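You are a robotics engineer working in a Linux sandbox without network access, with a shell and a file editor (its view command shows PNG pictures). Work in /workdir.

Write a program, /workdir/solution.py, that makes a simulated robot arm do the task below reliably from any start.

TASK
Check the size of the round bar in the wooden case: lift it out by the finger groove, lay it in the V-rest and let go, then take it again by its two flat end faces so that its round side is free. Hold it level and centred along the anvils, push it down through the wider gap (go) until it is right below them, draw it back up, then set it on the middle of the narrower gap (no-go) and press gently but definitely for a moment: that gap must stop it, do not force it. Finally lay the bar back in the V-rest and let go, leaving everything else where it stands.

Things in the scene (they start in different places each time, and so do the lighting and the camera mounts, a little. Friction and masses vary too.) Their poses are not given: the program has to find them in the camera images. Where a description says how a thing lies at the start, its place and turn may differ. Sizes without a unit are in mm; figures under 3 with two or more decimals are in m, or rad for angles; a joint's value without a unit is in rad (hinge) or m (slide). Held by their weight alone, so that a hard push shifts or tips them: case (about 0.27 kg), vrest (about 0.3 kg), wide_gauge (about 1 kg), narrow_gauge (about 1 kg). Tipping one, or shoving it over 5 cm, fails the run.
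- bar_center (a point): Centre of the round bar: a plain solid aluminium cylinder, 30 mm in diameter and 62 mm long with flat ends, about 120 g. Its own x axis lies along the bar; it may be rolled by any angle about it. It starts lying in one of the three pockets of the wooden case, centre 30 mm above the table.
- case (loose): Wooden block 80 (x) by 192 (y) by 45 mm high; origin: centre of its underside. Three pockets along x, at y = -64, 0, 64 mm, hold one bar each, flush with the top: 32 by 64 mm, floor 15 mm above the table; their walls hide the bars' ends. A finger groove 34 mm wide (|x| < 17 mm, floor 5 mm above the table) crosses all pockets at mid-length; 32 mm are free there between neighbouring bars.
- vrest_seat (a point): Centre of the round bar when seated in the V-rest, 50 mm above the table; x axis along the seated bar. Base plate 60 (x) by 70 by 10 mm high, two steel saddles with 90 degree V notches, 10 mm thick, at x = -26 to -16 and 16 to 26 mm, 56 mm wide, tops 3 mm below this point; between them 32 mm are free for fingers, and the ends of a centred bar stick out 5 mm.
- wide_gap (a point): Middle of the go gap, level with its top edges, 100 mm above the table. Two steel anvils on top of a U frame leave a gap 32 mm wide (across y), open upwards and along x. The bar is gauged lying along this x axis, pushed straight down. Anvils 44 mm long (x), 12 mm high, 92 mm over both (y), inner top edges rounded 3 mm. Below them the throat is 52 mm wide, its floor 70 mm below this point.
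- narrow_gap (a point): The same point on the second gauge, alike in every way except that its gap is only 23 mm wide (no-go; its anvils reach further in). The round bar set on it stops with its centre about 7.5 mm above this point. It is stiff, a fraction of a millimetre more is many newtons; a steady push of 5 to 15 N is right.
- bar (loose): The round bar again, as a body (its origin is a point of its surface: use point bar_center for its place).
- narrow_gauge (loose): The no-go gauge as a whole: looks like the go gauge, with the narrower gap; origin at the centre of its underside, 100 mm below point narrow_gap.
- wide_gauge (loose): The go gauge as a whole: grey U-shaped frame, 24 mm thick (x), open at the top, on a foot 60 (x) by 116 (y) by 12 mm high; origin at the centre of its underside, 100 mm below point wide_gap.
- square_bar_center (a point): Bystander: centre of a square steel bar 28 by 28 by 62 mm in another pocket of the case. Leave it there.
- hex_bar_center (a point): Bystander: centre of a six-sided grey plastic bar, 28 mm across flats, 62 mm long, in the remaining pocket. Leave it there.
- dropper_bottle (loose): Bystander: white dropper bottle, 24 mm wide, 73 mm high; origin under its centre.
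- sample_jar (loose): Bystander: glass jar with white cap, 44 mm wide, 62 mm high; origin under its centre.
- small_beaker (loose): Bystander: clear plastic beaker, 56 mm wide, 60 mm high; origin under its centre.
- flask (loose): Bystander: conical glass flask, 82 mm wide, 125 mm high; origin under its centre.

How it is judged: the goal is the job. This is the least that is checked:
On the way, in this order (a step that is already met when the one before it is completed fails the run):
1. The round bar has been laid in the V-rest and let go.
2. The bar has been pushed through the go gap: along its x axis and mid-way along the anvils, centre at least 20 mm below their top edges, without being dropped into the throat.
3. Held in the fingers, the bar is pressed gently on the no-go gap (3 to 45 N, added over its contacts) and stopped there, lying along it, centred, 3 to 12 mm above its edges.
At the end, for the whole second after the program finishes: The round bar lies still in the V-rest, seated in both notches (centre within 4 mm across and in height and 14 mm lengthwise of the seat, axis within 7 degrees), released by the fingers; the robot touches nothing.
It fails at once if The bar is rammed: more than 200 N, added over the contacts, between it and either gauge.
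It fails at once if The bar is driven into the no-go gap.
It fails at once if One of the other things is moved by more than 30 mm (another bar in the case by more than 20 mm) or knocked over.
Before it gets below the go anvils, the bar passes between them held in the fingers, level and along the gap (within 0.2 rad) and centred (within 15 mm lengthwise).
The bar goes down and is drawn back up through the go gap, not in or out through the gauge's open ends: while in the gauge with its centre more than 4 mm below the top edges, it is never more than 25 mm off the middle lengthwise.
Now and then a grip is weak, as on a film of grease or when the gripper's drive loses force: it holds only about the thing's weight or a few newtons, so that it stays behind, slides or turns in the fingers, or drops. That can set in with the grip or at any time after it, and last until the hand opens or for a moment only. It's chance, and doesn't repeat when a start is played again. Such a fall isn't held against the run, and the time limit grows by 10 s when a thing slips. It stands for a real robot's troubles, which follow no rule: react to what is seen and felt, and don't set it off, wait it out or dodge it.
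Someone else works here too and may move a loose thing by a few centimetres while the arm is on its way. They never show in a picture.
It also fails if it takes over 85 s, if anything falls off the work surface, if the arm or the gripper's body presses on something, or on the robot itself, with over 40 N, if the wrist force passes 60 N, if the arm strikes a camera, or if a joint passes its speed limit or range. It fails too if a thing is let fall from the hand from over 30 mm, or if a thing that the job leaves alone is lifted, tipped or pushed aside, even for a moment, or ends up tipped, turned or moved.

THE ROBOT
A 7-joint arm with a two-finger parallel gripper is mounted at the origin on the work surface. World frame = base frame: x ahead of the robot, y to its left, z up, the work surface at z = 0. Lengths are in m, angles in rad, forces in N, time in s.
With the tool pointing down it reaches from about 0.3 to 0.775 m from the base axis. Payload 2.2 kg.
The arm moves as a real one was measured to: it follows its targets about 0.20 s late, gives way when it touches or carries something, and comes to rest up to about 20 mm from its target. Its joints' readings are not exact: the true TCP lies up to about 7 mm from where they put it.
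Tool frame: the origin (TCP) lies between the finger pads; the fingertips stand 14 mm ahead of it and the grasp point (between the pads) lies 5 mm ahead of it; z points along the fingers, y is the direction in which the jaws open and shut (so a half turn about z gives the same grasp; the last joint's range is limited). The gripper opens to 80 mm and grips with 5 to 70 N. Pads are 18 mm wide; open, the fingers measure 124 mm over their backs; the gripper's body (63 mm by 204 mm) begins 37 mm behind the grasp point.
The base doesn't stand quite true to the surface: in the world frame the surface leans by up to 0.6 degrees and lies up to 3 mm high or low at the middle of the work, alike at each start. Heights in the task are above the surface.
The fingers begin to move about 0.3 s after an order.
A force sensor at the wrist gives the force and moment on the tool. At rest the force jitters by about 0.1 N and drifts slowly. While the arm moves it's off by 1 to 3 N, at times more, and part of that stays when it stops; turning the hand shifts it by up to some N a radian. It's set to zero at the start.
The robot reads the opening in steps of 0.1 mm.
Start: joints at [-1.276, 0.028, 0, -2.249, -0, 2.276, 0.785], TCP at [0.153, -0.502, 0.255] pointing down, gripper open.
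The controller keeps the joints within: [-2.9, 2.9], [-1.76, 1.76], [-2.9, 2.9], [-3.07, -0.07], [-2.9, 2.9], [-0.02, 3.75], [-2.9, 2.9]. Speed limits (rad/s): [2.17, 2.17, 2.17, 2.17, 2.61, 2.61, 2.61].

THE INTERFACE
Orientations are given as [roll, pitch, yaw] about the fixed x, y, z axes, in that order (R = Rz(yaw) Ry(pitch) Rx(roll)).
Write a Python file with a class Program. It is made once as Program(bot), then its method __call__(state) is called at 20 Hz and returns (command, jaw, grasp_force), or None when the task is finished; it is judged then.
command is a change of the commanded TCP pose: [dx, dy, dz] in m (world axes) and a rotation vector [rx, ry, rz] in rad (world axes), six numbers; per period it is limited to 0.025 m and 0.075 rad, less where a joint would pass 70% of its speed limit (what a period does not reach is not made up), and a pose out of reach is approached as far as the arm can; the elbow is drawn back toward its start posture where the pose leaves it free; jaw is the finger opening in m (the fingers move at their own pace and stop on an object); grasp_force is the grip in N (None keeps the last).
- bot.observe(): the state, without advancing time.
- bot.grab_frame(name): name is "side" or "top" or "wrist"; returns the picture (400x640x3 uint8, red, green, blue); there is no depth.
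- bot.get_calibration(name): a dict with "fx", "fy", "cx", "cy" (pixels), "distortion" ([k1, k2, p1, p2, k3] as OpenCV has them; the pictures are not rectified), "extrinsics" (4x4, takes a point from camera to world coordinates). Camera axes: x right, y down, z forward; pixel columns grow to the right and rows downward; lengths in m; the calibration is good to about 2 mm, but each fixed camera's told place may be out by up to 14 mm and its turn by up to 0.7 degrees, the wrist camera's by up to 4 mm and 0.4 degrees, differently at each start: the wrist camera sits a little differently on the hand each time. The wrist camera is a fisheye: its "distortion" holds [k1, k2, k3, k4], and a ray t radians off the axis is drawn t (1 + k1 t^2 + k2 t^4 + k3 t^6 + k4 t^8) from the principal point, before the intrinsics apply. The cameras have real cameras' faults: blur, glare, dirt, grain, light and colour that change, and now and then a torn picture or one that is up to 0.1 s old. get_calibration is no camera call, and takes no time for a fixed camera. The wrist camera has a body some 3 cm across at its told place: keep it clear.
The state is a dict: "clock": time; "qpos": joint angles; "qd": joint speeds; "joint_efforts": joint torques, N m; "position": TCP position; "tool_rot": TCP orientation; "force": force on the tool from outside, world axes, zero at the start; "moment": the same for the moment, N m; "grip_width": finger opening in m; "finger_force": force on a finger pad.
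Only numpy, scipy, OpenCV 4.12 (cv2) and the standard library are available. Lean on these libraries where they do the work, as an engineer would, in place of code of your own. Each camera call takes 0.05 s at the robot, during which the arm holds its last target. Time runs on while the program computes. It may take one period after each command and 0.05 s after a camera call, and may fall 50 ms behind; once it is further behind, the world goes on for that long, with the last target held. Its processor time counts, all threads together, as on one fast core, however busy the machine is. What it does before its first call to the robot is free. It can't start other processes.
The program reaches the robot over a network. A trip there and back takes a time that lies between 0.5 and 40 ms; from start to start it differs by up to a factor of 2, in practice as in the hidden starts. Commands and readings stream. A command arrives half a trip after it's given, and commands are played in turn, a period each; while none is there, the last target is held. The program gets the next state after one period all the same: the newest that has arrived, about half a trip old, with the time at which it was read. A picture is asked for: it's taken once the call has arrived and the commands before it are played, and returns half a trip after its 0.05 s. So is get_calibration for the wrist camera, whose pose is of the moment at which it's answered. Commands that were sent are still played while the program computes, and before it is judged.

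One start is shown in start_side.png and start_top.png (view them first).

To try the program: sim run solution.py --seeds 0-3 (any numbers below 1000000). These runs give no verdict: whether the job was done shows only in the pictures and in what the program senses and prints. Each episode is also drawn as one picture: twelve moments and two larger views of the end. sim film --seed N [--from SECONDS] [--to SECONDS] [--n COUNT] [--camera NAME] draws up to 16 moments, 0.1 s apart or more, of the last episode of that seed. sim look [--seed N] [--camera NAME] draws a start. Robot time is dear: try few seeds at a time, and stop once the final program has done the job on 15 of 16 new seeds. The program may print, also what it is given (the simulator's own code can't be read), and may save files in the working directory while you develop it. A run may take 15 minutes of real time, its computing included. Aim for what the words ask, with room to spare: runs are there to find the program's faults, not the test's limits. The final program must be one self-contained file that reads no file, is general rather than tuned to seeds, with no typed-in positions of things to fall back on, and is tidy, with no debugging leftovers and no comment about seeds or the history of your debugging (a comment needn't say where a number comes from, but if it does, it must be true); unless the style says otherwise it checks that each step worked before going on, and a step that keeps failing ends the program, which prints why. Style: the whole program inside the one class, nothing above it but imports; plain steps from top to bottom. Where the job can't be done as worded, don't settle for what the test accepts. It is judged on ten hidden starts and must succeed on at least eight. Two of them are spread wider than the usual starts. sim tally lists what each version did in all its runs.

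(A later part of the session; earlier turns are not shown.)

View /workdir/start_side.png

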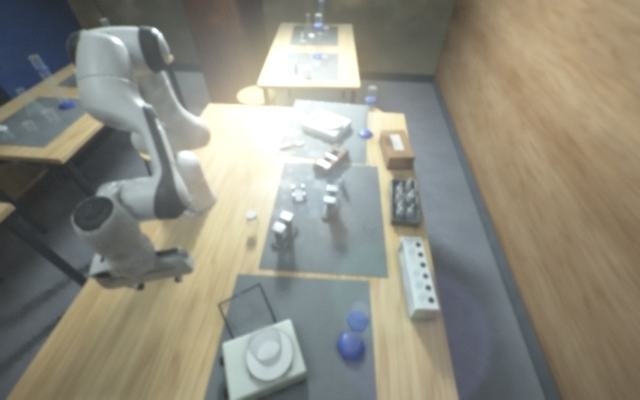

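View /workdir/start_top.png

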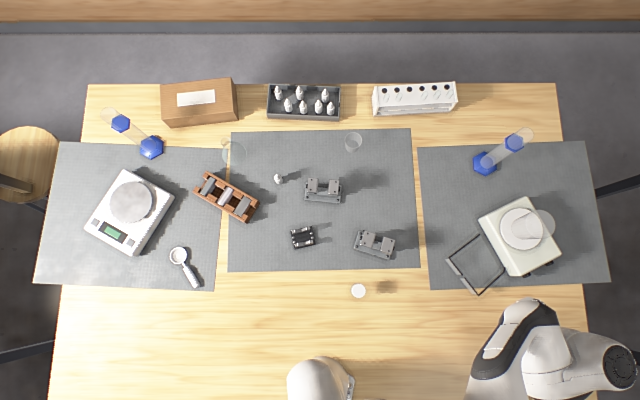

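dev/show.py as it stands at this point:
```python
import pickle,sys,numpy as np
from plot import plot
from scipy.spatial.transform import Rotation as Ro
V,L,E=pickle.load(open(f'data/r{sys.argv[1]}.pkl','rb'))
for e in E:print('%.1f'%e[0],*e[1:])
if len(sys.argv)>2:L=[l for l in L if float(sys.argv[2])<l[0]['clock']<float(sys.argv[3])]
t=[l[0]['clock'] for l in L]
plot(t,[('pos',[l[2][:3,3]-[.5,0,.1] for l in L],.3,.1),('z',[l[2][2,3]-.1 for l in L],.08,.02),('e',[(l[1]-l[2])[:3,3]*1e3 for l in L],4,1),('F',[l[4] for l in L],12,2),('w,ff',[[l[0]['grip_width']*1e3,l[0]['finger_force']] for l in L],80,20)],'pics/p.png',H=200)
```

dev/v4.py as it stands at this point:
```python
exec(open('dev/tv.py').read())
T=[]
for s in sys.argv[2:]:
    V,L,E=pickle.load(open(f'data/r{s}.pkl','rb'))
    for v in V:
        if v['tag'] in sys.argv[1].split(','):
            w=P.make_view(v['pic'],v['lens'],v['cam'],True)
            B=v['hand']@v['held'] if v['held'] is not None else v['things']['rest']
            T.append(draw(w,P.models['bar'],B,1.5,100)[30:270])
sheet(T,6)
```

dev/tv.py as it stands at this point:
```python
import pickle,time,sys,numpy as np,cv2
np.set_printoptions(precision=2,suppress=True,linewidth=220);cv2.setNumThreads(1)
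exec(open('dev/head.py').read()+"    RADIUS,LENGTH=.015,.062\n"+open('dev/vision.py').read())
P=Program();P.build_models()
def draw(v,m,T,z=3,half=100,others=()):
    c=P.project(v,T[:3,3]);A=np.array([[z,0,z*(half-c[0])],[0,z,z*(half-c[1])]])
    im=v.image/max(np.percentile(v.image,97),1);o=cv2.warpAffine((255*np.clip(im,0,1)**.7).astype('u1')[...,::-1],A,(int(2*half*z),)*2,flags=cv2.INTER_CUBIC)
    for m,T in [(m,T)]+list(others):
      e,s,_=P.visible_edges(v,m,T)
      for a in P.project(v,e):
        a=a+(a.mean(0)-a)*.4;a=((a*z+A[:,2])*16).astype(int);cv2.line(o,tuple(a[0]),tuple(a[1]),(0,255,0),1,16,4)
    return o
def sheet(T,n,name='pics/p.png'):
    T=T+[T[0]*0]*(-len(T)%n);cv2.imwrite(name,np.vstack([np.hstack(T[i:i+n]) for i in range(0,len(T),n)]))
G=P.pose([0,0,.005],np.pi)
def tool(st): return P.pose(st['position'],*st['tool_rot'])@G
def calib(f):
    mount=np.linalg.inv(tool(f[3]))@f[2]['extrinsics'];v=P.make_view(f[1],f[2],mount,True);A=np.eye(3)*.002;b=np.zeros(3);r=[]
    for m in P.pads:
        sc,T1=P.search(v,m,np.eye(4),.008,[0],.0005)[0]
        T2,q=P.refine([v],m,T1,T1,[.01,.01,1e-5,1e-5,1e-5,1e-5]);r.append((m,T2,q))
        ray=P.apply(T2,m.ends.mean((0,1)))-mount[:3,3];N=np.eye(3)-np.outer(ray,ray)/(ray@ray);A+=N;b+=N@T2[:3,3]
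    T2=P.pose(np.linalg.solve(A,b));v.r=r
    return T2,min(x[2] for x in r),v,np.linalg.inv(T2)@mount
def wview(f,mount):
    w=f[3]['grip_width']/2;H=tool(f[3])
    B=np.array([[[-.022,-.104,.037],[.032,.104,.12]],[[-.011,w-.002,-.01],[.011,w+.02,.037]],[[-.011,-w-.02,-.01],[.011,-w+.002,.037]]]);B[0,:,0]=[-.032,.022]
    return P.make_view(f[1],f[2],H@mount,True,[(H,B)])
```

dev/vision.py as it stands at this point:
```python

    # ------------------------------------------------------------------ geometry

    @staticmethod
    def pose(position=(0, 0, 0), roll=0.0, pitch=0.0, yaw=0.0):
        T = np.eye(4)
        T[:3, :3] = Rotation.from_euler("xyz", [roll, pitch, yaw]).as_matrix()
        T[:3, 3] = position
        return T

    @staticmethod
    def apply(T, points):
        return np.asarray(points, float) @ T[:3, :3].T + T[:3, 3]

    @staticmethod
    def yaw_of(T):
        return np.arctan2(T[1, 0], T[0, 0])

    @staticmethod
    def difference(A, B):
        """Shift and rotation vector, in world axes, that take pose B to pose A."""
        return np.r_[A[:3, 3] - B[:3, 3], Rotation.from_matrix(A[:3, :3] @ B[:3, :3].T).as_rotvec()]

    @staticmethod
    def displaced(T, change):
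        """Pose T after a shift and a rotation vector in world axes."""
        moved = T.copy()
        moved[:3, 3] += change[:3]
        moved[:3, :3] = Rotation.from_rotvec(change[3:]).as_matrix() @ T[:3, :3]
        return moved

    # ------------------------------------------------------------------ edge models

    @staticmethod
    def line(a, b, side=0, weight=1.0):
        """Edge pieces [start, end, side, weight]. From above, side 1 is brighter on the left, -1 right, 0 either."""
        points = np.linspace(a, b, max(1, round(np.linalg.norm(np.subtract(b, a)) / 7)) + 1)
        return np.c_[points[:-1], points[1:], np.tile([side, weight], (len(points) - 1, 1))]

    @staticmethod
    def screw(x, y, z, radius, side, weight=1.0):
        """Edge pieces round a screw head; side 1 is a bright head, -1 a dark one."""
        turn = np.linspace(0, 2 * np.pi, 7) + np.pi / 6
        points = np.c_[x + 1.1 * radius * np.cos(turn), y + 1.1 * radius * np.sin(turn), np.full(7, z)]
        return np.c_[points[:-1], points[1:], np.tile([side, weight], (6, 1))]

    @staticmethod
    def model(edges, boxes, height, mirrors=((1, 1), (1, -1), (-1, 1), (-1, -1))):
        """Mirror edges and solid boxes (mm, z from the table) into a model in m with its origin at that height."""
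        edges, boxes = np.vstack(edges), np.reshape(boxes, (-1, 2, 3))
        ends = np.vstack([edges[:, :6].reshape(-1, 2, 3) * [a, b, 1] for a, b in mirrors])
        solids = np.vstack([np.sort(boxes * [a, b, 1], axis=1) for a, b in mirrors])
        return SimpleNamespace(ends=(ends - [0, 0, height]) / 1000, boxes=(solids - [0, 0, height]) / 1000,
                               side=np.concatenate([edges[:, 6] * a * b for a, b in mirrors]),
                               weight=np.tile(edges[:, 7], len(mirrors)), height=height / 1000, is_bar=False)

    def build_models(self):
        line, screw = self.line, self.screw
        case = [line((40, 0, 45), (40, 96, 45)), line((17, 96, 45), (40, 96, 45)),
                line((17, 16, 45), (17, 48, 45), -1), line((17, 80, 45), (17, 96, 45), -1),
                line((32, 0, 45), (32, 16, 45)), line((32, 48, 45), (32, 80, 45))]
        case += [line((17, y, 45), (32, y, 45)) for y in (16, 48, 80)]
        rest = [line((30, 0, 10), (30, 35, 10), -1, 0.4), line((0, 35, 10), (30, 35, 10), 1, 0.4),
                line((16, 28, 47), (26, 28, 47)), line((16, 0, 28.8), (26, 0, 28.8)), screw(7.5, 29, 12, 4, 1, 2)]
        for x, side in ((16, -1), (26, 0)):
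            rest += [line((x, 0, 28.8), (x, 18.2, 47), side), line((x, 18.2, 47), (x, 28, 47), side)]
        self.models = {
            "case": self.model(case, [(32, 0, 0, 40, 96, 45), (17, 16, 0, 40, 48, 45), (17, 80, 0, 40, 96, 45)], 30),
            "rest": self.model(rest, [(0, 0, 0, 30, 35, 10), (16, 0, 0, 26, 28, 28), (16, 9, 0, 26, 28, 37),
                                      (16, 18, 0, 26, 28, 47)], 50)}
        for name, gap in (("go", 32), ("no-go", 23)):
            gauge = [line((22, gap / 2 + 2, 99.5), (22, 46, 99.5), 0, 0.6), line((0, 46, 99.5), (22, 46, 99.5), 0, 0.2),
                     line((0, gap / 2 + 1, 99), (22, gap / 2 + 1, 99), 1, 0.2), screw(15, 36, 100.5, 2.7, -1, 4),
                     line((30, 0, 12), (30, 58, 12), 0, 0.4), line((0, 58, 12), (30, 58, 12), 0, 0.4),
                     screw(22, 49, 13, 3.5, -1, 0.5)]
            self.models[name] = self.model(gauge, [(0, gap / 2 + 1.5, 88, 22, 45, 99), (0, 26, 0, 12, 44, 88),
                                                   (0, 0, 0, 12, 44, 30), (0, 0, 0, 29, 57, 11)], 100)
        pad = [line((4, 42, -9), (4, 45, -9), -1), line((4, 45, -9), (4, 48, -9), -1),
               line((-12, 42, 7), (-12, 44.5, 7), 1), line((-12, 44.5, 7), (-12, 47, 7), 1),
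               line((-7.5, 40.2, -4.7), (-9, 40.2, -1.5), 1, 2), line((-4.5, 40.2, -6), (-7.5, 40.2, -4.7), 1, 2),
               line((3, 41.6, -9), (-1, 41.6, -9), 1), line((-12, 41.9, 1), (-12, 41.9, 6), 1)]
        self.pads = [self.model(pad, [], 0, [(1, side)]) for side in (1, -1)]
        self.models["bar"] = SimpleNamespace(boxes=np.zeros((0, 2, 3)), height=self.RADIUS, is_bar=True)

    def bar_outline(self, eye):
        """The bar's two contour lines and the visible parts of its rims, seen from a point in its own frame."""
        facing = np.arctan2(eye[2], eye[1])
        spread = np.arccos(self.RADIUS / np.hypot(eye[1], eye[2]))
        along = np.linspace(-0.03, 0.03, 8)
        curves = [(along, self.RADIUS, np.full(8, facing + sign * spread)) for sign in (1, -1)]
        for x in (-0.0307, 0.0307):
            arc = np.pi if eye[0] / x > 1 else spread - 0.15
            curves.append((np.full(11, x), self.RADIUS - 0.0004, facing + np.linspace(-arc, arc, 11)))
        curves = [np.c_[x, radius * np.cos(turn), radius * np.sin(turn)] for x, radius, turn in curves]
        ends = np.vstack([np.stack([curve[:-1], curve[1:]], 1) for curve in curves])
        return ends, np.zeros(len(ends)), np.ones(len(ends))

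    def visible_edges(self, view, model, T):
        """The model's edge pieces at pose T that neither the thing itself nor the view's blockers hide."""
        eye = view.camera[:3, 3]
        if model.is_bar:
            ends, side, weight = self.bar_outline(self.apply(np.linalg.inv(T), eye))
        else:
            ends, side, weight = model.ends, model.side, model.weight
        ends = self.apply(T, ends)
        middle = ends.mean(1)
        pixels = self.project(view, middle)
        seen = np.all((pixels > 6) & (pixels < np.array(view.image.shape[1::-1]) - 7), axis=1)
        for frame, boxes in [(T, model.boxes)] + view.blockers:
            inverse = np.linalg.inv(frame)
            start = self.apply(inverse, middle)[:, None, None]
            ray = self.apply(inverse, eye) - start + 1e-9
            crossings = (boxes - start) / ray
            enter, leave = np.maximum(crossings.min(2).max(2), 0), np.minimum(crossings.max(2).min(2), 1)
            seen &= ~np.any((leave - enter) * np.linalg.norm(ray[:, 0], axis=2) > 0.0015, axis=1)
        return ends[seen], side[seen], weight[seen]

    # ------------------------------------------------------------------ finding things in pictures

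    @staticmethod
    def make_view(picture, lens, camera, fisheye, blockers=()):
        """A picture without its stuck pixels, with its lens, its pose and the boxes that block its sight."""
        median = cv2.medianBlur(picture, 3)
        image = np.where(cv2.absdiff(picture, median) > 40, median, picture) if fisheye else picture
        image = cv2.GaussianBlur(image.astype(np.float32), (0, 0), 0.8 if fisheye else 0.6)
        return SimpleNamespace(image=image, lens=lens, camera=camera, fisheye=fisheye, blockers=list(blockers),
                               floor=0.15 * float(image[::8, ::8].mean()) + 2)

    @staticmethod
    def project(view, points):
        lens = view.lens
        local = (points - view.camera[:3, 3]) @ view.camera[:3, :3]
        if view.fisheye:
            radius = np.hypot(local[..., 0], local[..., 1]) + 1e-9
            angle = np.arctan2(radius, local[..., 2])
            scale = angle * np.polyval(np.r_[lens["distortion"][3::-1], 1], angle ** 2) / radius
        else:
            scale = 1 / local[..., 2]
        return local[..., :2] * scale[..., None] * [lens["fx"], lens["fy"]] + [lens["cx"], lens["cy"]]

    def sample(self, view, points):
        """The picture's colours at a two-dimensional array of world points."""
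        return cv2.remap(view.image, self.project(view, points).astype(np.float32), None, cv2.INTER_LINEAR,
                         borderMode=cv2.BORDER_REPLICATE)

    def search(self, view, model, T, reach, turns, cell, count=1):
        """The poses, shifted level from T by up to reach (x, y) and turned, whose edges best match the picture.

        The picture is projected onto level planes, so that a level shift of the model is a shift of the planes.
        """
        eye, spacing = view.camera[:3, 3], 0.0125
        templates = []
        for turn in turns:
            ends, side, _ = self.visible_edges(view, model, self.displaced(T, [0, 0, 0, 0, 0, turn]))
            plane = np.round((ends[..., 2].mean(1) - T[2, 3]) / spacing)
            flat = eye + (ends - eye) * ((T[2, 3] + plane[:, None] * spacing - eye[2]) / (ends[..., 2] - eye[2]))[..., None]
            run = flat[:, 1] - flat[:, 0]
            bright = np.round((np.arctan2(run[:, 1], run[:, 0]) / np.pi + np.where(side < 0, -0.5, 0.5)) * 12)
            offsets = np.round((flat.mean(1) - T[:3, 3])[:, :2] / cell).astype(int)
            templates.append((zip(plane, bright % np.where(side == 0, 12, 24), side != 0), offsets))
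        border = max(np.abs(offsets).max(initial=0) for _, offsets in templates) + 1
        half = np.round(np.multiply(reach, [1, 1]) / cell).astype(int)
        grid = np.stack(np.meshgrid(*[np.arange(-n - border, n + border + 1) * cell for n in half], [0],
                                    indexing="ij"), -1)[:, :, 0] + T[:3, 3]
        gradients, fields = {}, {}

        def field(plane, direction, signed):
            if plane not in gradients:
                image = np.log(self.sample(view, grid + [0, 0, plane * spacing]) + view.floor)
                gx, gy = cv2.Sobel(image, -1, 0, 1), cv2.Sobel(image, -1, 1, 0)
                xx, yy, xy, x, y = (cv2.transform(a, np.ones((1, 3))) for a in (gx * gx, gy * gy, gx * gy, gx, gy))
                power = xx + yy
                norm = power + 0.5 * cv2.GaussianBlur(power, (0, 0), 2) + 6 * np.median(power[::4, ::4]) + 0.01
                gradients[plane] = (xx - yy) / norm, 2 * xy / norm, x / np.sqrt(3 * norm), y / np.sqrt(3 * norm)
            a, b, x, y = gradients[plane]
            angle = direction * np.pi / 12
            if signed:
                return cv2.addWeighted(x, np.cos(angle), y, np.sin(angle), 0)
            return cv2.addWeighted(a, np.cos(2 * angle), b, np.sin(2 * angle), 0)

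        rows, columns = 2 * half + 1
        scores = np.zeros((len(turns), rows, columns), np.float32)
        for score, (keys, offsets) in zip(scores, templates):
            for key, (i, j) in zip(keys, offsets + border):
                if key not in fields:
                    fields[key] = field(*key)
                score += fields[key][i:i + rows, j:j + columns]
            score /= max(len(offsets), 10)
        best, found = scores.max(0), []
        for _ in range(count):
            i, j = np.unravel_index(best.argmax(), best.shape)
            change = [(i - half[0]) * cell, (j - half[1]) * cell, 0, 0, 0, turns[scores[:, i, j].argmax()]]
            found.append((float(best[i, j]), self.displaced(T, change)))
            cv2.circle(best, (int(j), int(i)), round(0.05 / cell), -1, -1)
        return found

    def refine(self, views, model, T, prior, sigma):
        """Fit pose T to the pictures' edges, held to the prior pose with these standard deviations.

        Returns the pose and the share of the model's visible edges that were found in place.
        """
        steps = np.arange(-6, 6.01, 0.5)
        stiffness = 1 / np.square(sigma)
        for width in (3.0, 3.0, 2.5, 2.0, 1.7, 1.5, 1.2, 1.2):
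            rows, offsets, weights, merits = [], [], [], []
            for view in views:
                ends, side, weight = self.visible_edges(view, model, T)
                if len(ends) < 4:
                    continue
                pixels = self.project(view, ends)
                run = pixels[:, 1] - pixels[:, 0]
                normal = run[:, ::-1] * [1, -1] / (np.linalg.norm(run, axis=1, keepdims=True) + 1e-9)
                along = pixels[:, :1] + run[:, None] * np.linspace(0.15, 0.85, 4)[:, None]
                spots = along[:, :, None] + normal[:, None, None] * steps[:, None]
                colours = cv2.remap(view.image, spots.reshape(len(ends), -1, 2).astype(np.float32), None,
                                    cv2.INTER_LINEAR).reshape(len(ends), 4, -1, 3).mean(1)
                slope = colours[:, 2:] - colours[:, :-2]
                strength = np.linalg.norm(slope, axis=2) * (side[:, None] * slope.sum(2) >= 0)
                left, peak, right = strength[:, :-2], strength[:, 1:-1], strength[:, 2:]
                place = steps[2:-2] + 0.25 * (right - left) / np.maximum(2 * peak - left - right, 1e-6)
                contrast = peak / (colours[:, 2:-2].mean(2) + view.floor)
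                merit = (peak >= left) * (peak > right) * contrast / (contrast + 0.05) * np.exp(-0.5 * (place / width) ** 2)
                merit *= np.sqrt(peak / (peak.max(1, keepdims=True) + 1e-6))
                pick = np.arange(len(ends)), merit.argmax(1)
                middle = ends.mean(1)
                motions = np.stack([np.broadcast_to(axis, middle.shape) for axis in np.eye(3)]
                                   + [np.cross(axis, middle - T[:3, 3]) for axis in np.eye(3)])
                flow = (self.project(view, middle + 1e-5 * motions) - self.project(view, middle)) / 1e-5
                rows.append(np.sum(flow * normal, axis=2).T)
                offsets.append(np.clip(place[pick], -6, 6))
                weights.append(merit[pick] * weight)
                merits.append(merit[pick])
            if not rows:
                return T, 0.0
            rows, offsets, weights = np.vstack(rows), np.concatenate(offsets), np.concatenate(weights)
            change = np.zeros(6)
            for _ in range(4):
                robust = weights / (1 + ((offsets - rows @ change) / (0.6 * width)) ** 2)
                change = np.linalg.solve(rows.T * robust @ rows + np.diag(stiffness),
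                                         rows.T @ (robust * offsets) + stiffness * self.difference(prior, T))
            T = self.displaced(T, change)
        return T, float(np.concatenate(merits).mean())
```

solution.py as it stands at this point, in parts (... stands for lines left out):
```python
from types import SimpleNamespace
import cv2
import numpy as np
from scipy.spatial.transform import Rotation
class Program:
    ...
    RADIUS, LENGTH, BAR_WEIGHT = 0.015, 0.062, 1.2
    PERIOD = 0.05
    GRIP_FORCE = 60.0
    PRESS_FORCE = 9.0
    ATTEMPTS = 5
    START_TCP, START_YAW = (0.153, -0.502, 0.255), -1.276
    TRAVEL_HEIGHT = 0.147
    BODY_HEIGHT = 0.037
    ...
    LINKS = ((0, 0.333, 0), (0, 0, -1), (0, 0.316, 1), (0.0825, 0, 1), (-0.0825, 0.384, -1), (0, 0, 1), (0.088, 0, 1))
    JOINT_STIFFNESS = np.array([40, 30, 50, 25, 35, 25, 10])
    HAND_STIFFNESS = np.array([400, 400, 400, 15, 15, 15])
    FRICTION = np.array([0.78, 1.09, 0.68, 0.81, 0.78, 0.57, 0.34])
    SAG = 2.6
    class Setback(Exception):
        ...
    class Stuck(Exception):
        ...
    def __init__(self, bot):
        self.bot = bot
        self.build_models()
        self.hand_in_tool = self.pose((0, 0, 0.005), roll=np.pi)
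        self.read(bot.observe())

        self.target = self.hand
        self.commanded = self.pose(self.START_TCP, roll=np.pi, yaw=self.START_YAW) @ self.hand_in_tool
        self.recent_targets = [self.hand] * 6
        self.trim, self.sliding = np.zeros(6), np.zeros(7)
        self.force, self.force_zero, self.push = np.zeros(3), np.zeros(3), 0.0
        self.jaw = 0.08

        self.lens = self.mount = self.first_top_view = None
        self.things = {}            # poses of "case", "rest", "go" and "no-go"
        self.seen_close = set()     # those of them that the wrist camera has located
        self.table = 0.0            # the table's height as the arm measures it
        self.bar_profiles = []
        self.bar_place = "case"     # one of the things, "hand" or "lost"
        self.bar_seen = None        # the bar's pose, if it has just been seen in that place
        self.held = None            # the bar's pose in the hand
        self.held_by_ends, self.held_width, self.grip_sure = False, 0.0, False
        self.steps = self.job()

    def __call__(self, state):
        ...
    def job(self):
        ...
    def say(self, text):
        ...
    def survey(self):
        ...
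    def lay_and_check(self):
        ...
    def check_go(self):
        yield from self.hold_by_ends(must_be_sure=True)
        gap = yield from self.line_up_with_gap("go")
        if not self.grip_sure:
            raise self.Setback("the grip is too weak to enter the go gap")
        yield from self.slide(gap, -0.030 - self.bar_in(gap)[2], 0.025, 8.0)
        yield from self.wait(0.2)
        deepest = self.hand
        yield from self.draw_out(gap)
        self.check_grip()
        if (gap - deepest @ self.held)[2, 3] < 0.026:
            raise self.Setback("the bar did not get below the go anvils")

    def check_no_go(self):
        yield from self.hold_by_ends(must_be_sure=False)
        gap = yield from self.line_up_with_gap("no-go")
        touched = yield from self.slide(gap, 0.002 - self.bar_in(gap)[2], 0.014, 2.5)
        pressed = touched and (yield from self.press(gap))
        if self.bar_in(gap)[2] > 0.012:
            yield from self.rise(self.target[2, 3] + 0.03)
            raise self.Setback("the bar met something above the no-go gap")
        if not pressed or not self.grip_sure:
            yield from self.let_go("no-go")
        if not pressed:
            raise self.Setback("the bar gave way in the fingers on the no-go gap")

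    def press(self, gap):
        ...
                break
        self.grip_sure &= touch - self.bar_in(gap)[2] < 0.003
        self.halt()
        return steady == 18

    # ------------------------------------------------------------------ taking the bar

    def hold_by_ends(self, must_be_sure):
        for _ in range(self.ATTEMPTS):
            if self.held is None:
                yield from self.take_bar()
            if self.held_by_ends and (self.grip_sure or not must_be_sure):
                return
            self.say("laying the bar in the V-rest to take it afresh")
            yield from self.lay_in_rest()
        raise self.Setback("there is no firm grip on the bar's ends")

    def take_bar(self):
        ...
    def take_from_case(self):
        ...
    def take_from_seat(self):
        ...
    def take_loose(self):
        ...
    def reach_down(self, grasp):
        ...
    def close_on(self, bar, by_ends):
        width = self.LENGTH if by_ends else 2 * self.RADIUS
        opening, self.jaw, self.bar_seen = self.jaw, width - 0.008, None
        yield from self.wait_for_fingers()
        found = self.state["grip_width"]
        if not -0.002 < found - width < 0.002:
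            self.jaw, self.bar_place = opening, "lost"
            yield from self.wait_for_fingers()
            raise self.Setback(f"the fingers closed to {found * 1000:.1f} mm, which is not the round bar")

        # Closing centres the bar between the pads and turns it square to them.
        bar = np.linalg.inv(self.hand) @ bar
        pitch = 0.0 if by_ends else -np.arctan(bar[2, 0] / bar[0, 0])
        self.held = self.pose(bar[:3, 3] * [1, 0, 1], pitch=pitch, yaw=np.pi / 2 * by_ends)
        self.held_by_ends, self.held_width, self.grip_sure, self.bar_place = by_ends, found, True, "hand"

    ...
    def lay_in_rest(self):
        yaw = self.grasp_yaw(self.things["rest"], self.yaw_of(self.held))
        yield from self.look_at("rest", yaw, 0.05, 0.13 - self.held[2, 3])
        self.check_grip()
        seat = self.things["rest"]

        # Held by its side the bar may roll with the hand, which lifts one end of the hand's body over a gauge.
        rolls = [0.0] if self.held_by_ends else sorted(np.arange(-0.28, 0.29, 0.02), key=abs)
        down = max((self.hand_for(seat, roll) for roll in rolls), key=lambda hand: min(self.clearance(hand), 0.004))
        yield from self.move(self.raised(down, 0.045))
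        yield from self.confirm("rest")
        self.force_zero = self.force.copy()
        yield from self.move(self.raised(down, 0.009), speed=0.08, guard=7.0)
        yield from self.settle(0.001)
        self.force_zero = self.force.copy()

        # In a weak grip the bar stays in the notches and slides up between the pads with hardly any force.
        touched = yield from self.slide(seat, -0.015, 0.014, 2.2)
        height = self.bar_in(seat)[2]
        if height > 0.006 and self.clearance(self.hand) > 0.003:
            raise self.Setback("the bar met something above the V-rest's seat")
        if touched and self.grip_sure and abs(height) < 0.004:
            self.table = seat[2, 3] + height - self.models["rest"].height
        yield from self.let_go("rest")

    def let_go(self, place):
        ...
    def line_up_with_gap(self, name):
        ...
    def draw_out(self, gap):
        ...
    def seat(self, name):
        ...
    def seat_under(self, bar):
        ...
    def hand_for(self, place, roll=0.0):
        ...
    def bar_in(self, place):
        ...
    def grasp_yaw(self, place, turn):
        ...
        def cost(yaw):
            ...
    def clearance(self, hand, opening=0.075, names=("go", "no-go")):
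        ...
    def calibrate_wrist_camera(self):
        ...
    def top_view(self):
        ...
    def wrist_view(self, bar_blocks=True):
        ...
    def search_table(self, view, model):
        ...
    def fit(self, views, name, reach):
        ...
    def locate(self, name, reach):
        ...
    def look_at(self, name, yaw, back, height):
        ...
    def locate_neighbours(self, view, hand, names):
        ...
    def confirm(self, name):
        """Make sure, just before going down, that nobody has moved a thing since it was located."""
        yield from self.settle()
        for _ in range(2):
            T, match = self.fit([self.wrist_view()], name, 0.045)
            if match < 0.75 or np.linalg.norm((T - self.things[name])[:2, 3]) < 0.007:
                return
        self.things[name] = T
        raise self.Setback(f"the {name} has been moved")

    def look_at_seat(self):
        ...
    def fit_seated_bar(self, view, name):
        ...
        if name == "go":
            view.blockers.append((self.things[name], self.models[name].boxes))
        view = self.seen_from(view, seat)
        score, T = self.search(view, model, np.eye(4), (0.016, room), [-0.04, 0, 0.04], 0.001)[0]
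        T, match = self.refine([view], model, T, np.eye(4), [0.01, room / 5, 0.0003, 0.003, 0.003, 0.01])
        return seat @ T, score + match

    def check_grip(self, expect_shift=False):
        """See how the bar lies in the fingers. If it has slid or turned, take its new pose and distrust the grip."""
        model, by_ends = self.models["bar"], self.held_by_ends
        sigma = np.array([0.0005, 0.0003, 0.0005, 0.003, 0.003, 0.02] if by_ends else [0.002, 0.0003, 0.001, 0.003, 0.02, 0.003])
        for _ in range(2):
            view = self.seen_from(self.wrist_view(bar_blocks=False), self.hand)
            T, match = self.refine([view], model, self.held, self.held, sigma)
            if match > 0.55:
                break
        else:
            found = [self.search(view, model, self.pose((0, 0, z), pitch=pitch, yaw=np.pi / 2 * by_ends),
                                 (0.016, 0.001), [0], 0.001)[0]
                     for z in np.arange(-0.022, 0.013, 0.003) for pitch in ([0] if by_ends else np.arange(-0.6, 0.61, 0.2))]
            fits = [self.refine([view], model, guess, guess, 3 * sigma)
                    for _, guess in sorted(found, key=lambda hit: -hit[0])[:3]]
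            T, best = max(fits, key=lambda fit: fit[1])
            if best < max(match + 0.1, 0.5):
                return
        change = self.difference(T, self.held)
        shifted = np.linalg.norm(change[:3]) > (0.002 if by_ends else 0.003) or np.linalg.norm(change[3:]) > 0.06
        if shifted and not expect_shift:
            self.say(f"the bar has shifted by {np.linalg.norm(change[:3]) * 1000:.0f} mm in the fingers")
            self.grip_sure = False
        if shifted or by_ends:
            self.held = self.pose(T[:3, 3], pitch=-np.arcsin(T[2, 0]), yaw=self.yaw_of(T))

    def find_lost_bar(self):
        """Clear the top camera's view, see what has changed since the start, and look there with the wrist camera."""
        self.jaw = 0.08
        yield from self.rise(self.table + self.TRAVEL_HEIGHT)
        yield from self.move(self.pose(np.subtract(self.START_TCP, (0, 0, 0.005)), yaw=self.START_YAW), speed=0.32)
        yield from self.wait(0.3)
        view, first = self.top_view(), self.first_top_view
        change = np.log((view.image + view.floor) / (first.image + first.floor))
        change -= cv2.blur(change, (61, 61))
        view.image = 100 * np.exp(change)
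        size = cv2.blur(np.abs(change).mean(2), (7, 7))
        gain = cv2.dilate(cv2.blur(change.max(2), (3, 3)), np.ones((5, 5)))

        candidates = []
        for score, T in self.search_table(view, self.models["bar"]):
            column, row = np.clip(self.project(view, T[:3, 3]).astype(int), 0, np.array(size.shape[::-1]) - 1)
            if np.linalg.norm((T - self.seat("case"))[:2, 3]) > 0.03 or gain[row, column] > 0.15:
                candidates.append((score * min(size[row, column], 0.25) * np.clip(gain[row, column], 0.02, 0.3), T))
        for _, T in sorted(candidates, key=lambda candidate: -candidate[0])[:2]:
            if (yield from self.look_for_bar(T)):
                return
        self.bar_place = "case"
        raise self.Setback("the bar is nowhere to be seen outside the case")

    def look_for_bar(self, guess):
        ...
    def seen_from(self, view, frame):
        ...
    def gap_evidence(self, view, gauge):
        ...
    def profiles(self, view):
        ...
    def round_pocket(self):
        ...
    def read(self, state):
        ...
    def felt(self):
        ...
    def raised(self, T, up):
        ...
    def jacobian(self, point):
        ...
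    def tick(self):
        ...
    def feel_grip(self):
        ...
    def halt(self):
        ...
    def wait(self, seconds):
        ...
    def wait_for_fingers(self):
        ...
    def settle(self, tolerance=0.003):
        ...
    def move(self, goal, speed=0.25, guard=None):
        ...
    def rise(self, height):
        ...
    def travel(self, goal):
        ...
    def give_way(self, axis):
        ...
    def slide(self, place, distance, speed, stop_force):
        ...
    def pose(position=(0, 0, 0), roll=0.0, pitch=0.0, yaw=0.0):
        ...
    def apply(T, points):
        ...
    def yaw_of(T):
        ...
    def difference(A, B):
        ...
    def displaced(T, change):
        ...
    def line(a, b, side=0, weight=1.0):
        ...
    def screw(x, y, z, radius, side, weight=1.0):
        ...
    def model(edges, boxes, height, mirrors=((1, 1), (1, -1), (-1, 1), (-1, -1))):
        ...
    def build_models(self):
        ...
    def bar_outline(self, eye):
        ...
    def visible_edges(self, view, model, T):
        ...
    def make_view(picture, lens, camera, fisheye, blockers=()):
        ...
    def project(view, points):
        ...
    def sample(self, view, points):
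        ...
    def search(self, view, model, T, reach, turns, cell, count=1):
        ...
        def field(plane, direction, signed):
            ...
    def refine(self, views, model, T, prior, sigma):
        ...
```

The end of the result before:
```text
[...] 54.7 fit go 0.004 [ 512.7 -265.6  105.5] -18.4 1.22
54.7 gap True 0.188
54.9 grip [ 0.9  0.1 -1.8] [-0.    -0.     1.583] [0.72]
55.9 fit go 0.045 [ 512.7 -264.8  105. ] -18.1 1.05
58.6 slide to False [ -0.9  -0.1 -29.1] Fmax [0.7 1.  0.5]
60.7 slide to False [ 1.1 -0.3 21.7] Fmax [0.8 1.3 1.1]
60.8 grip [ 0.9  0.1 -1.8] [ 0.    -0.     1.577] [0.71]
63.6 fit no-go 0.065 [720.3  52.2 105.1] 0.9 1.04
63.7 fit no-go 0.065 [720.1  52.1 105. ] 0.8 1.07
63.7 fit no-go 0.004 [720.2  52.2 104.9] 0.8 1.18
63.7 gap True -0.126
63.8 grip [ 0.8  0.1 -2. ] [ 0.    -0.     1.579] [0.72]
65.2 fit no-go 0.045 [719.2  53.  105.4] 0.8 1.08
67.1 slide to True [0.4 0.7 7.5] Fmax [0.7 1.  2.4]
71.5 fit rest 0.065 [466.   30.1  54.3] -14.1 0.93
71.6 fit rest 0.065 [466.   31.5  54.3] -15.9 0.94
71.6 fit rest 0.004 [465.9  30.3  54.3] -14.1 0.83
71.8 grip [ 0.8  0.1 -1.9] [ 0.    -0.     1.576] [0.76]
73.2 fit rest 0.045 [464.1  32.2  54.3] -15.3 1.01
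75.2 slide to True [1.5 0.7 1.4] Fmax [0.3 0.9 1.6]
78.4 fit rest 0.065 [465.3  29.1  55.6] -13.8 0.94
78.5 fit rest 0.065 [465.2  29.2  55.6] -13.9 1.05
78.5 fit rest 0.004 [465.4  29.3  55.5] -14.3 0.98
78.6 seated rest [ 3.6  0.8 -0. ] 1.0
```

```bash
cd /workdir; for s in 7 8 9; do echo == $s; python3 dev/show.py $s | grep -v -e '0.065' -e gap -e reach| head -22; done; cat > dev/v4.py <<'E'
exec(open('dev/tv.py').read())
T=[]
for s in sys.argv[1:]:
    V,L,E=pickle.load(open(f'data/r{s}.pkl','rb'));n=0
    for k,v in enumerate(V):
        if v['tag']=='grip' and abs(v['held'][0,0])<.5 and n<2:
            w=P.make_view(v['pic'],v['lens'],v['cam'],True);n+=1
            T.append(draw(w,P.models['bar'],v['hand']@v['held'],2.5,90)[65:385])
    v=[v for v in V if v['fits'] and v['fits'][0][0]=='bar' and v['held'] is None][0];w=P.make_view(v['pic'],v['lens'],v['cam'],True,v['blockers'])
    T.append(draw(w,P.models['rest'],v['things']['rest'],3,75,[(P.models['bar'],v['things']['rest']@v['fits'][0][1])])[65:385])
    w=P.make_view(V[0]['pic'],V[0]['lens'],np.linalg.inv(v['hand'])@v['cam'],True);T.append(draw(w,P.pads[0],np.eye(4),1.8,125,[(P.pads[1],np.eye(4))])[65:385])
sheet(T,4)
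E
python3 dev/v4.py 6 7 8 9
```

View /workdir/pics/p.png

```text
== 7
5.2 fit case 0.004 [447.7 241.1  34.7] -19.8 1.12
7.1 fit case 0.04 [445.9 242.2  34.8] -19.7 1.05
7.1 fit case 0.04 [446.6 244.   34.5] -19.8 1.04
7.1 fit case 0.004 [445.9 242.3  34.7] -19.7 0.97
14.0 fit rest 0.004 [492.7 -80.2  54.7] 12.2 0.99
14.2 grip [-0.  -0.  -1.9] [ 0.    -0.001  0.   ] [0.7]
15.7 fit rest 0.045 [493.3 -80.1  54.7] 11.7 1.17
17.8 slide to True [ 0.8  1.1 -0.3] Fmax [0.6 0.8 1.5]
22.1 fit rest 0.004 [494.7 -81.2  54.3] 13.0 0.9
22.2 seated rest [-0.1 -0.2 -0. ] 1.01
23.2 fit rest 0.045 [493.9 -80.5  54.2] 11.5 1.16
26.1 grip [ 1.9  0.3 -2. ] [0.000e+00 1.000e-03 1.564e+00] [0.44, 0.49, 0.59, 0.44]
28.1 fit rest 0.004 [494.8 -83.   54.2] 12.5 1.11
28.3 grip [ 1.6  0.3 -6.8] [0.000e+00 1.000e-03 1.571e+00] [0.26, 0.73, 0.49, 0.53]
29.5 fit rest 0.045 [494.  -80.5  54.3] 11.6 1.15
31.6 slide to True [1.  1.3 0.4] Fmax [0.3 0.9 1.6]
34.9 fit rest 0.004 [495.  -82.6  54.2] 11.5 0.91
35.0 seated rest [ 1.5 -0.3  0. ] 1.01
36.2 fit rest 0.045 [494.8 -82.   54.2] 11.9 1.16
39.0 grip [ 1.5  0.5 -1.8] [-0.000e+00 -1.000e-03  1.587e+00] [0.47, 0.5, 0.45, 0.63]
42.2 fit go 0.004 [ 540.7 -392.6  105.6] -16.5 1.16
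42.4 grip [ 1.5  0.4 -2.1] [ 0.000e+00 -1.000e-03  1.591e+00] [0.69]
== 8
5.6 fit case 0.004 [438.8 297.1  33.5] 11.1 1.15
7.4 fit case 0.04 [436.8 296.5  33.9] 11.2 1.13
7.5 fit case 0.04 [436.3 298.5  33.7] 11.3 1.15
7.5 fit case 0.004 [436.3 298.5  33.7] 11.3 1.08
14.3 fit rest 0.004 [481.9 -95.1  53.7] 2.4 0.92
14.3 fit go 0.04 [ 514.1 -271.8  108.3] -16.7 0.81
14.6 grip [-0.5  0.  -1.9] [ 0.    -0.001  0.   ] [0.63]
16.2 fit rest 0.045 [481.8 -92.8  53.7] 3.2 1.14
18.4 slide to True [ 1.1  0.2 -0.6] Fmax [0.4 1.  1.5]
22.7 fit rest 0.004 [483.8 -97.9  52.8] 2.7 0.91
22.9 seated rest [ 1.2 -0.4  0.1] 0.91
23.8 fit rest 0.045 [483.1 -96.6  53. ] 2.4 1.1
26.7 grip [ 0.1  0.  -3.1] [0.    0.    1.571] [0.43, 0.5, 0.29, 0.46]
29.5 fit go 0.004 [ 515.6 -273.4  105. ] -17.6 1.17
29.7 grip [ 2.   0.1 -1.1] [-0.000e+00  1.000e-03  1.562e+00] [0.45, 0.75, 0.38, 0.46]
31.1 fit go 0.045 [ 515.  -271.7  104.3] -17.2 1.1
33.7 fit rest 0.004 [483.7 -97.4  52.9] 2.8 0.89
33.8 grip [ 1.9  0.1 -1.1] [0.00e+00 1.00e-03 1.56e+00] [0.7]
34.8 fit rest 0.045 [483.5 -96.2  53. ] 2.9 0.99
36.7 slide to True [ 0.4 -0.   1.9] Fmax [0.8 0.4 1.3]
40.0 fit rest 0.004 [483.6 -97.9  52.8] 3.1 1.0
40.1 seated rest [ 2.  -1.   0.1] 1.02
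== 9
5.9 fit case 0.004 [579.8 339.   36.5] 13.3 1.07
7.7 fit case 0.04 [578.8 339.6  33.4] 13.4 0.97
7.7 fit case 0.04 [578.7 339.7  33.3] 13.4 0.97
7.7 fit case 0.004 [578.8 339.7  33.4] 13.5 0.9
14.3 fit rest 0.004 [538.   -2.8  53.3] 8.5 1.07
15.5 fit rest 0.004 [537.9  -2.7  53.1] 8.4 0.95
15.5 fit go 0.04 [675.8   5.6 103.5] 11.2 1.02
15.7 grip [-0.2 -0.  -1.6] [ 0.    -0.001  0.   ] [0.62]
17.2 fit rest 0.045 [538.3  -2.6  53.4] 7.9 1.16
19.6 slide to True [0.7 2.1 0.2] Fmax [0.4 0.9 1.8]
24.0 fit rest 0.004 [539.6  -2.4  53.1] 9.2 0.91
24.0 fit go 0.04 [674.7   7.2 106.6] 12.8 0.79
24.1 seated rest [-0.2  0.1  0. ] 0.98
25.6 fit rest 0.045 [538.2  -1.   53.1] 8.0 1.22
28.7 grip [ 1.8  0.2 -1.1] [-0.000e+00  1.000e-03  1.555e+00] [0.49, 0.48, 0.47, 0.68]
30.6 fit rest 0.004 [539.2  -4.   53.1] 8.4 0.92
30.6 fit go 0.04 [674.7   6.5 106.7] 12.6 0.8
30.8 grip [ 1.7  0.2 -1.2] [-0.000e+00  1.000e-03  1.555e+00] [0.76]
32.2 fit rest 0.045 [539.6  -1.   53.2] 9.2 1.07
34.3 slide to True [0.9 1.5 1.7] Fmax [0.6 1.2 2.2]
37.5 fit rest 0.004 [539.8  -3.4  53. ] 8.5 1.03
37.5 fit go 0.04 [675.8   6.4 106. ] 12.6 0.79
```

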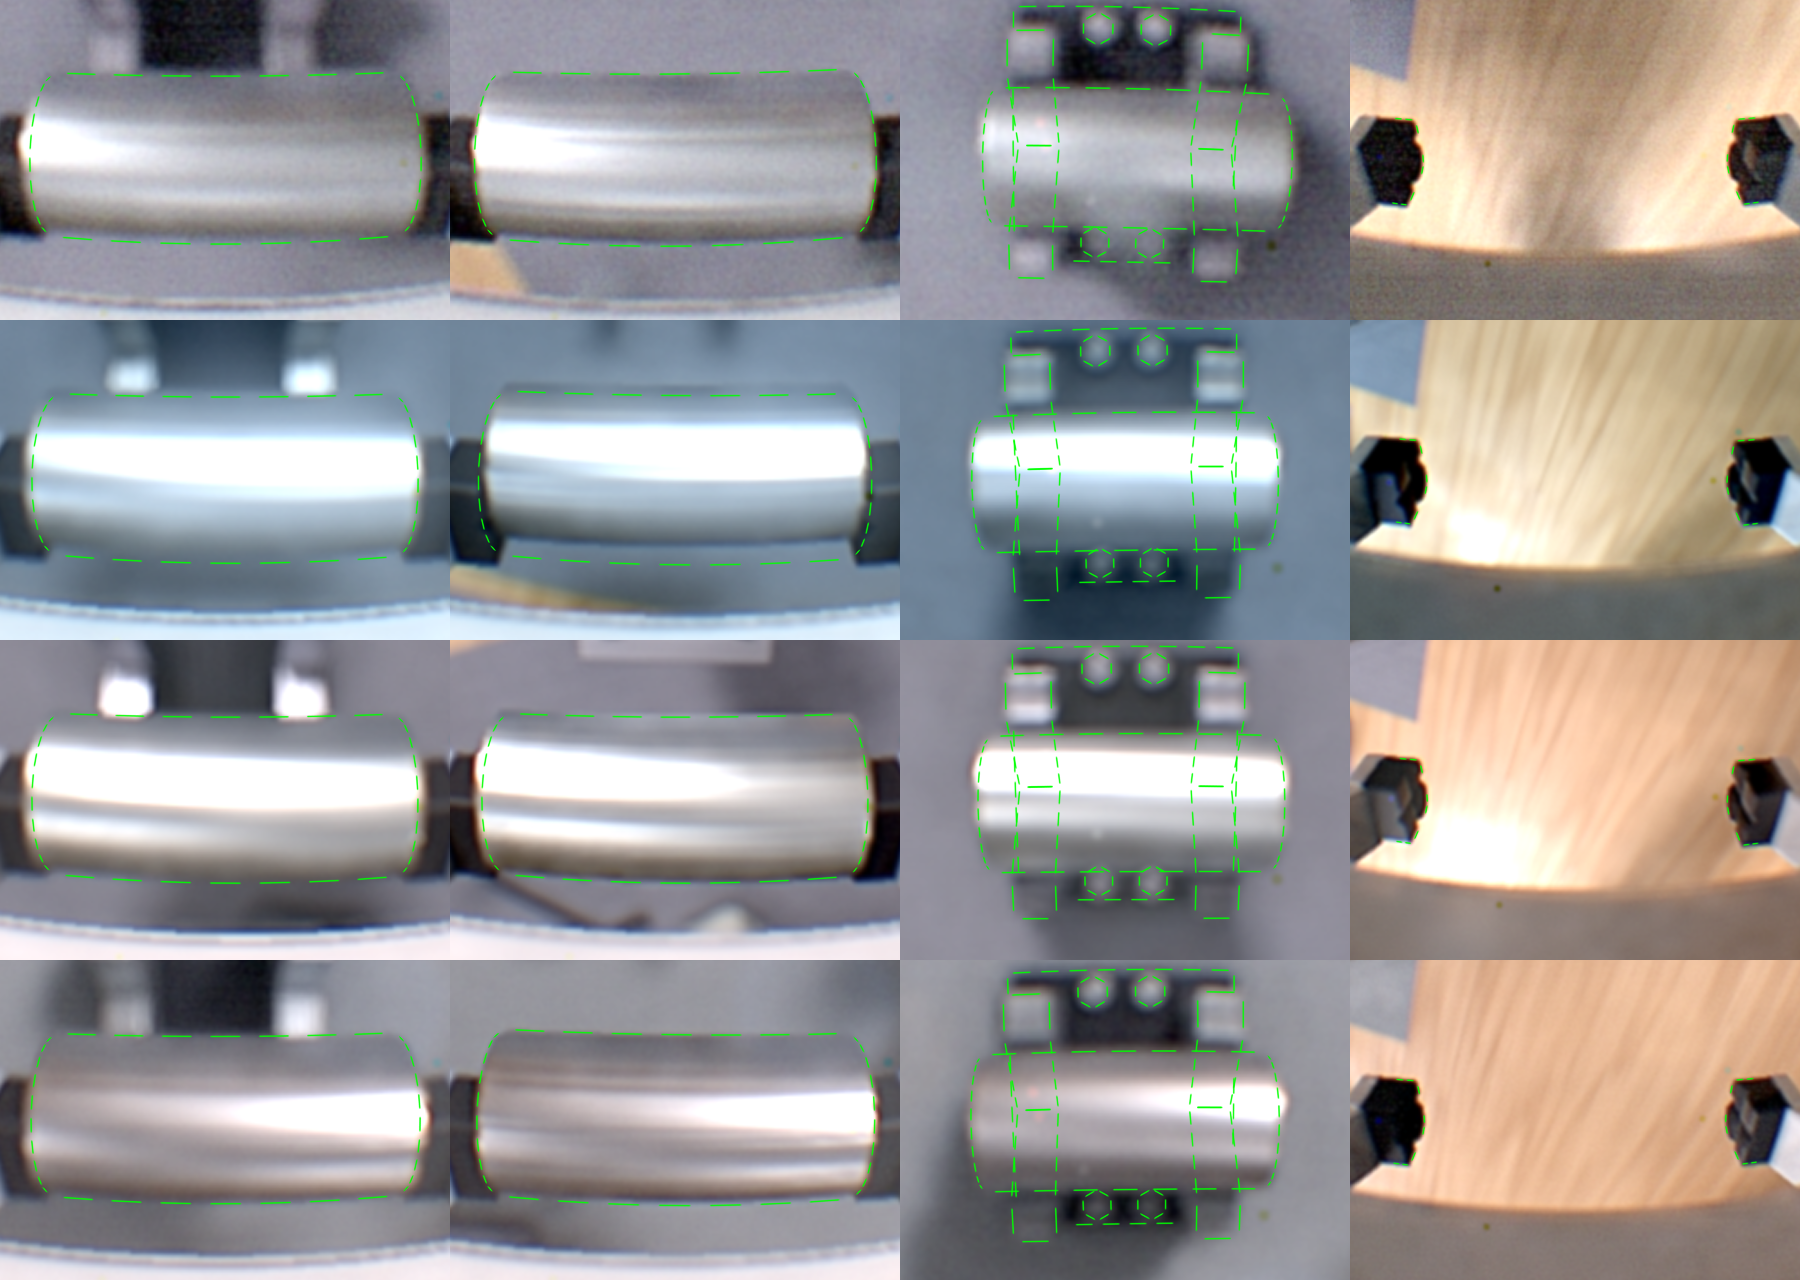

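```bash
cd /workdir; python3 - <<'E'
s=open('dev/main.py').read()
a=s.index("    def check_grip");b=s.index("    def find_lost_bar")
s=s[:a]+'''    def fit_held_bar(self, guess):
        """The bar's pose in the hand as the wrist camera shows it, or None if it is not clear."""
        model, by_ends = self.models["bar"], self.held_by_ends
        sigma = [0.0015, 0.0005, 0.0015, 0.003, 0.003, 0.02] if by_ends else [0.003, 0.0005, 0.002, 0.003, 0.03, 0.003]
        for _ in range(2):
            view = self.seen_from(self.wrist_view(bar_blocks=False), self.hand)
            near, match = self.refine([view], model, guess, guess, sigma)
            if match > 0.55:
                return near
        found = [self.search(view, model, self.pose((0, 0, z), pitch=pitch, yaw=np.pi / 2 * by_ends),
                             (0.016, 0.001), [0], 0.001)[0]
                 for z in np.arange(-0.022, 0.013, 0.003) for pitch in ([0] if by_ends else np.arange(-0.6, 0.61, 0.2))]
        fits = [self.refine([view], model, T, T, sigma) for _, T in sorted(found, key=lambda hit: -hit[0])[:3]]
        far, best = max(fits, key=lambda fit: fit[1])
        return far if best > max(match + 0.1, 0.5) else None

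    def check_grip(self, expect_shift=False):
        """See how the bar lies in the fingers. If it has slid or turned, follow it and distrust the grip.

        Glare makes the bar look a little nearer than it is, so later looks are compared with the first one.
        """
        first = self.held_as_seen is None
        before = self.held if first else self.held_as_seen
        seen = self.fit_held_bar(before)
        if seen is None:
            return
        change = self.difference(seen, before)
        shift = np.linalg.norm(change[:3])
        if shift > (0.002 if self.held_by_ends and not first else 0.004) or np.linalg.norm(change[3:]) > 0.08:
            self.held, self.held_as_seen = self.displaced(self.held, change), seen
            if not expect_shift:
                self.say(f"the bar has shifted by {shift * 1000:.0f} mm in the fingers")
                self.grip_sure = False
        elif first:
            self.held_as_seen = seen
            if self.held_by_ends:
                sight = self.mount[:3, 3] - self.held[:3, 3]
                across = change[0] - change[2] * sight[0] / sight[2]
                self.held = self.displaced(self.held, [across * (1 if expect_shift else 0.5), 0, 0, 0, 0, change[5]])

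'''+s[b:]
s=s.replace("        self.held_by_ends, self.held_width, self.grip_sure = False","        self.held_as_seen = None    # the same as the wrist camera showed it\n        self.held_by_ends, self.held_width, self.grip_sure = False")
s=s.replace('''        self.held_by_ends, self.held_width, self.grip_sure, self.bar_place = by_ends, found, True, "hand"''','''        self.held_by_ends, self.held_width, self.held_as_seen = by_ends, found, None
        self.bar_place, self.grip_sure = "hand", True''')
s=s.replace('''        yield from self.hold_by_ends(must_be_sure=True)
        gap = yield from self.line_up_with_gap("go")
        if not self.grip_sure:''','''        yield from self.hold_by_ends(renew_if_weak=True)
        gap = yield from self.line_up_with_gap("go")
        if self.grip_needs_renewing():''')
s=s.replace("must_be_sure=False","renew_if_weak=False").replace("def hold_by_ends(self, must_be_sure):",'''def grip_needs_renewing(self):
        """True if the grip is in doubt and there is still time to take the bar afresh."""
        return not self.grip_sure and self.state["clock"] < 42

    def hold_by_ends(self, renew_if_weak):''').replace("(self.grip_sure or not must_be_sure)","not (renew_if_weak and self.grip_needs_renewing())")
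s=s.replace('''            if match < 0.75 or np.linalg.norm((T - self.things[name])[:2, 3]) < 0.007:
                return
''','''            if match < 0.75:
                return self.things[name]
            if np.linalg.norm((T - self.things[name])[:2, 3]) < 0.007:
                return T
''').replace('that nobody has moved a thing since it was located."""','that nobody has moved a thing. Returns its pose as seen from here."""')
s=s.replace('''        down = max((self.hand_for(seat, roll) for roll in rolls), key=lambda hand: min(self.clearance(hand), 0.004))
        yield from self.move(self.raised(down, 0.045))
        yield from self.confirm("rest")
        self.force_zero = self.force.copy()
        yield from self.move(self.raised(down, 0.009), speed=0.08, guard=7.0)''','''        roll = max(rolls, key=lambda roll: min(self.clearance(self.hand_for(seat, roll)), 0.004))
        yield from self.move(self.raised(self.hand_for(seat, roll), 0.045))
        closer = yield from self.confirm("rest")
        seat = self.things["rest"] = self.displaced(seat, self.difference(closer, seat) / 2)
        self.force_zero = self.force.copy()
        yield from self.move(self.raised(self.hand_for(seat, roll), 0.008), speed=0.08, guard=7.0)''')
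s=s.replace("touched = yield from self.slide(seat, -0.015, 0.014, 2.2)","touched = yield from self.slide(seat, -0.014, 0.014, 2.5)")
open('dev/main.py','w').write(s)
s=open('dev/vision.py').read()
s=s.replace("(-0.0307, 0.0307)","(-0.031, 0.031)").replace("self.RADIUS - 0.0004","self.RADIUS - 0.0003")
open('dev/vision.py','w').write(s)
E
cat > dev/t5.py <<'E'
import pickle,sys,numpy as np,cv2
np.set_printoptions(precision=1,suppress=True,linewidth=220)
exec(open('dev/head.py').read()+open('dev/main.py').read()+open('dev/vision.py').read())
P=Program.__new__(Program);P.build_models()
for s in sys.argv[1:]:
    V,L,E=pickle.load(open(f'data/r{s}.pkl','rb'));t=np.array([l[0]['clock'] for l in L]);last=None
    for v in V:
        if v['tag']!='grip':continue
        i=np.searchsorted(t,v['t'])-1;j=i
        while L[j-1][5] is not None:j-=1
        if j!=last:print('\n',s,end=': ');P.held=L[j][5];P.held_as_seen=None;P.held_by_ends=abs(P.held[0,0])<.5;last=j;h0=P.held
        P.hand=v['hand'];P.mount=np.linalg.inv(P.hand)@v['cam'];P.state={'clock':v['t']};P.say=lambda x:print('SHIFT',end=' ')
        P.wrist_view=lambda **k:P.make_view(v['pic'],v['lens'],v['cam'],True,[(v['hand'],v['blockers'][0][1][:1])])
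        r=P.fit_held_bar(P.held if P.held_as_seen is None else P.held_as_seen);P.check_grip();print(None if r is None else (r-h0)[[0,2],3]*1e3,end=' ')
E
python3 dev/t5.py 0 1 2 3 4 5 6 7 8
```

```text

 0: [-1.6 -0.1] 
 0: [ 0.9 -0.7] [ 1.  -0.7] [ 1.1 -0.7] [ 1.1 -0.7] [ 0.9 -0.8] 
 1: [-1.9  0.3] 
 1: [-0.2 -1.9] [-0.3 -1.9] [-0.4 -2.1] [-0.3 -2.1] [-0.3 -1.7] 
 2: [-1.6  0.6] 
 2: [-0.   0.1] [-0.1  0. ] [0.1 0.2] SHIFT [-0.3  2.2] [-0.4  2.3] 
 3: [-1.6  0.6] 
 3: [ 0.1 -0.8] [ 0.1 -0.8] [ 0.  -0.8] [ 0.  -0.9] [-0.  -0.8] 
 4: [-1.4  0.5] 
 4: [0.1 0.1] [0.1 0.1] [0.  0.1] [0.  0.2] [-0.   0.2] 
 5: [-1.9  0.3] 
 5: [-0.8 -0.6] [-0.9 -0.8] [-1.  -0.9] [-1.  -0.9] [-0.8 -0.5] 
 6: [-1.4  0.2] 
 6: [1.5 0.9] [1.3 0.8] 
 6: [1.1 0.8] [0.8 0.6] 
 6: [0.3 0.5] [0.5 0.4] [0.5 0.4] [0.3 0.2] [0.4 0.4] 
 7: [-1.3  0.7] 
 7: [ 1.1 -0. ] SHIFT [ 1.  -4.3] 
 7: [0.8 0.3] [ 0.8 -0. ] [0.9 0. ] [ 0.8 -0. ] [ 0.6 -0.1] 
 8: [-1.4  0.5] 
 8: [1.2 1.4] [1.4 1.2] [1.2 1.1] 
 8: [0.8 1.3] [0.8 1.1] [0.7 1.1] 
 8: [1.1 1. ] [1.1 0.9] [1.  0.8] 
 8: [0.8 1.3] [1.1 1.1]
```

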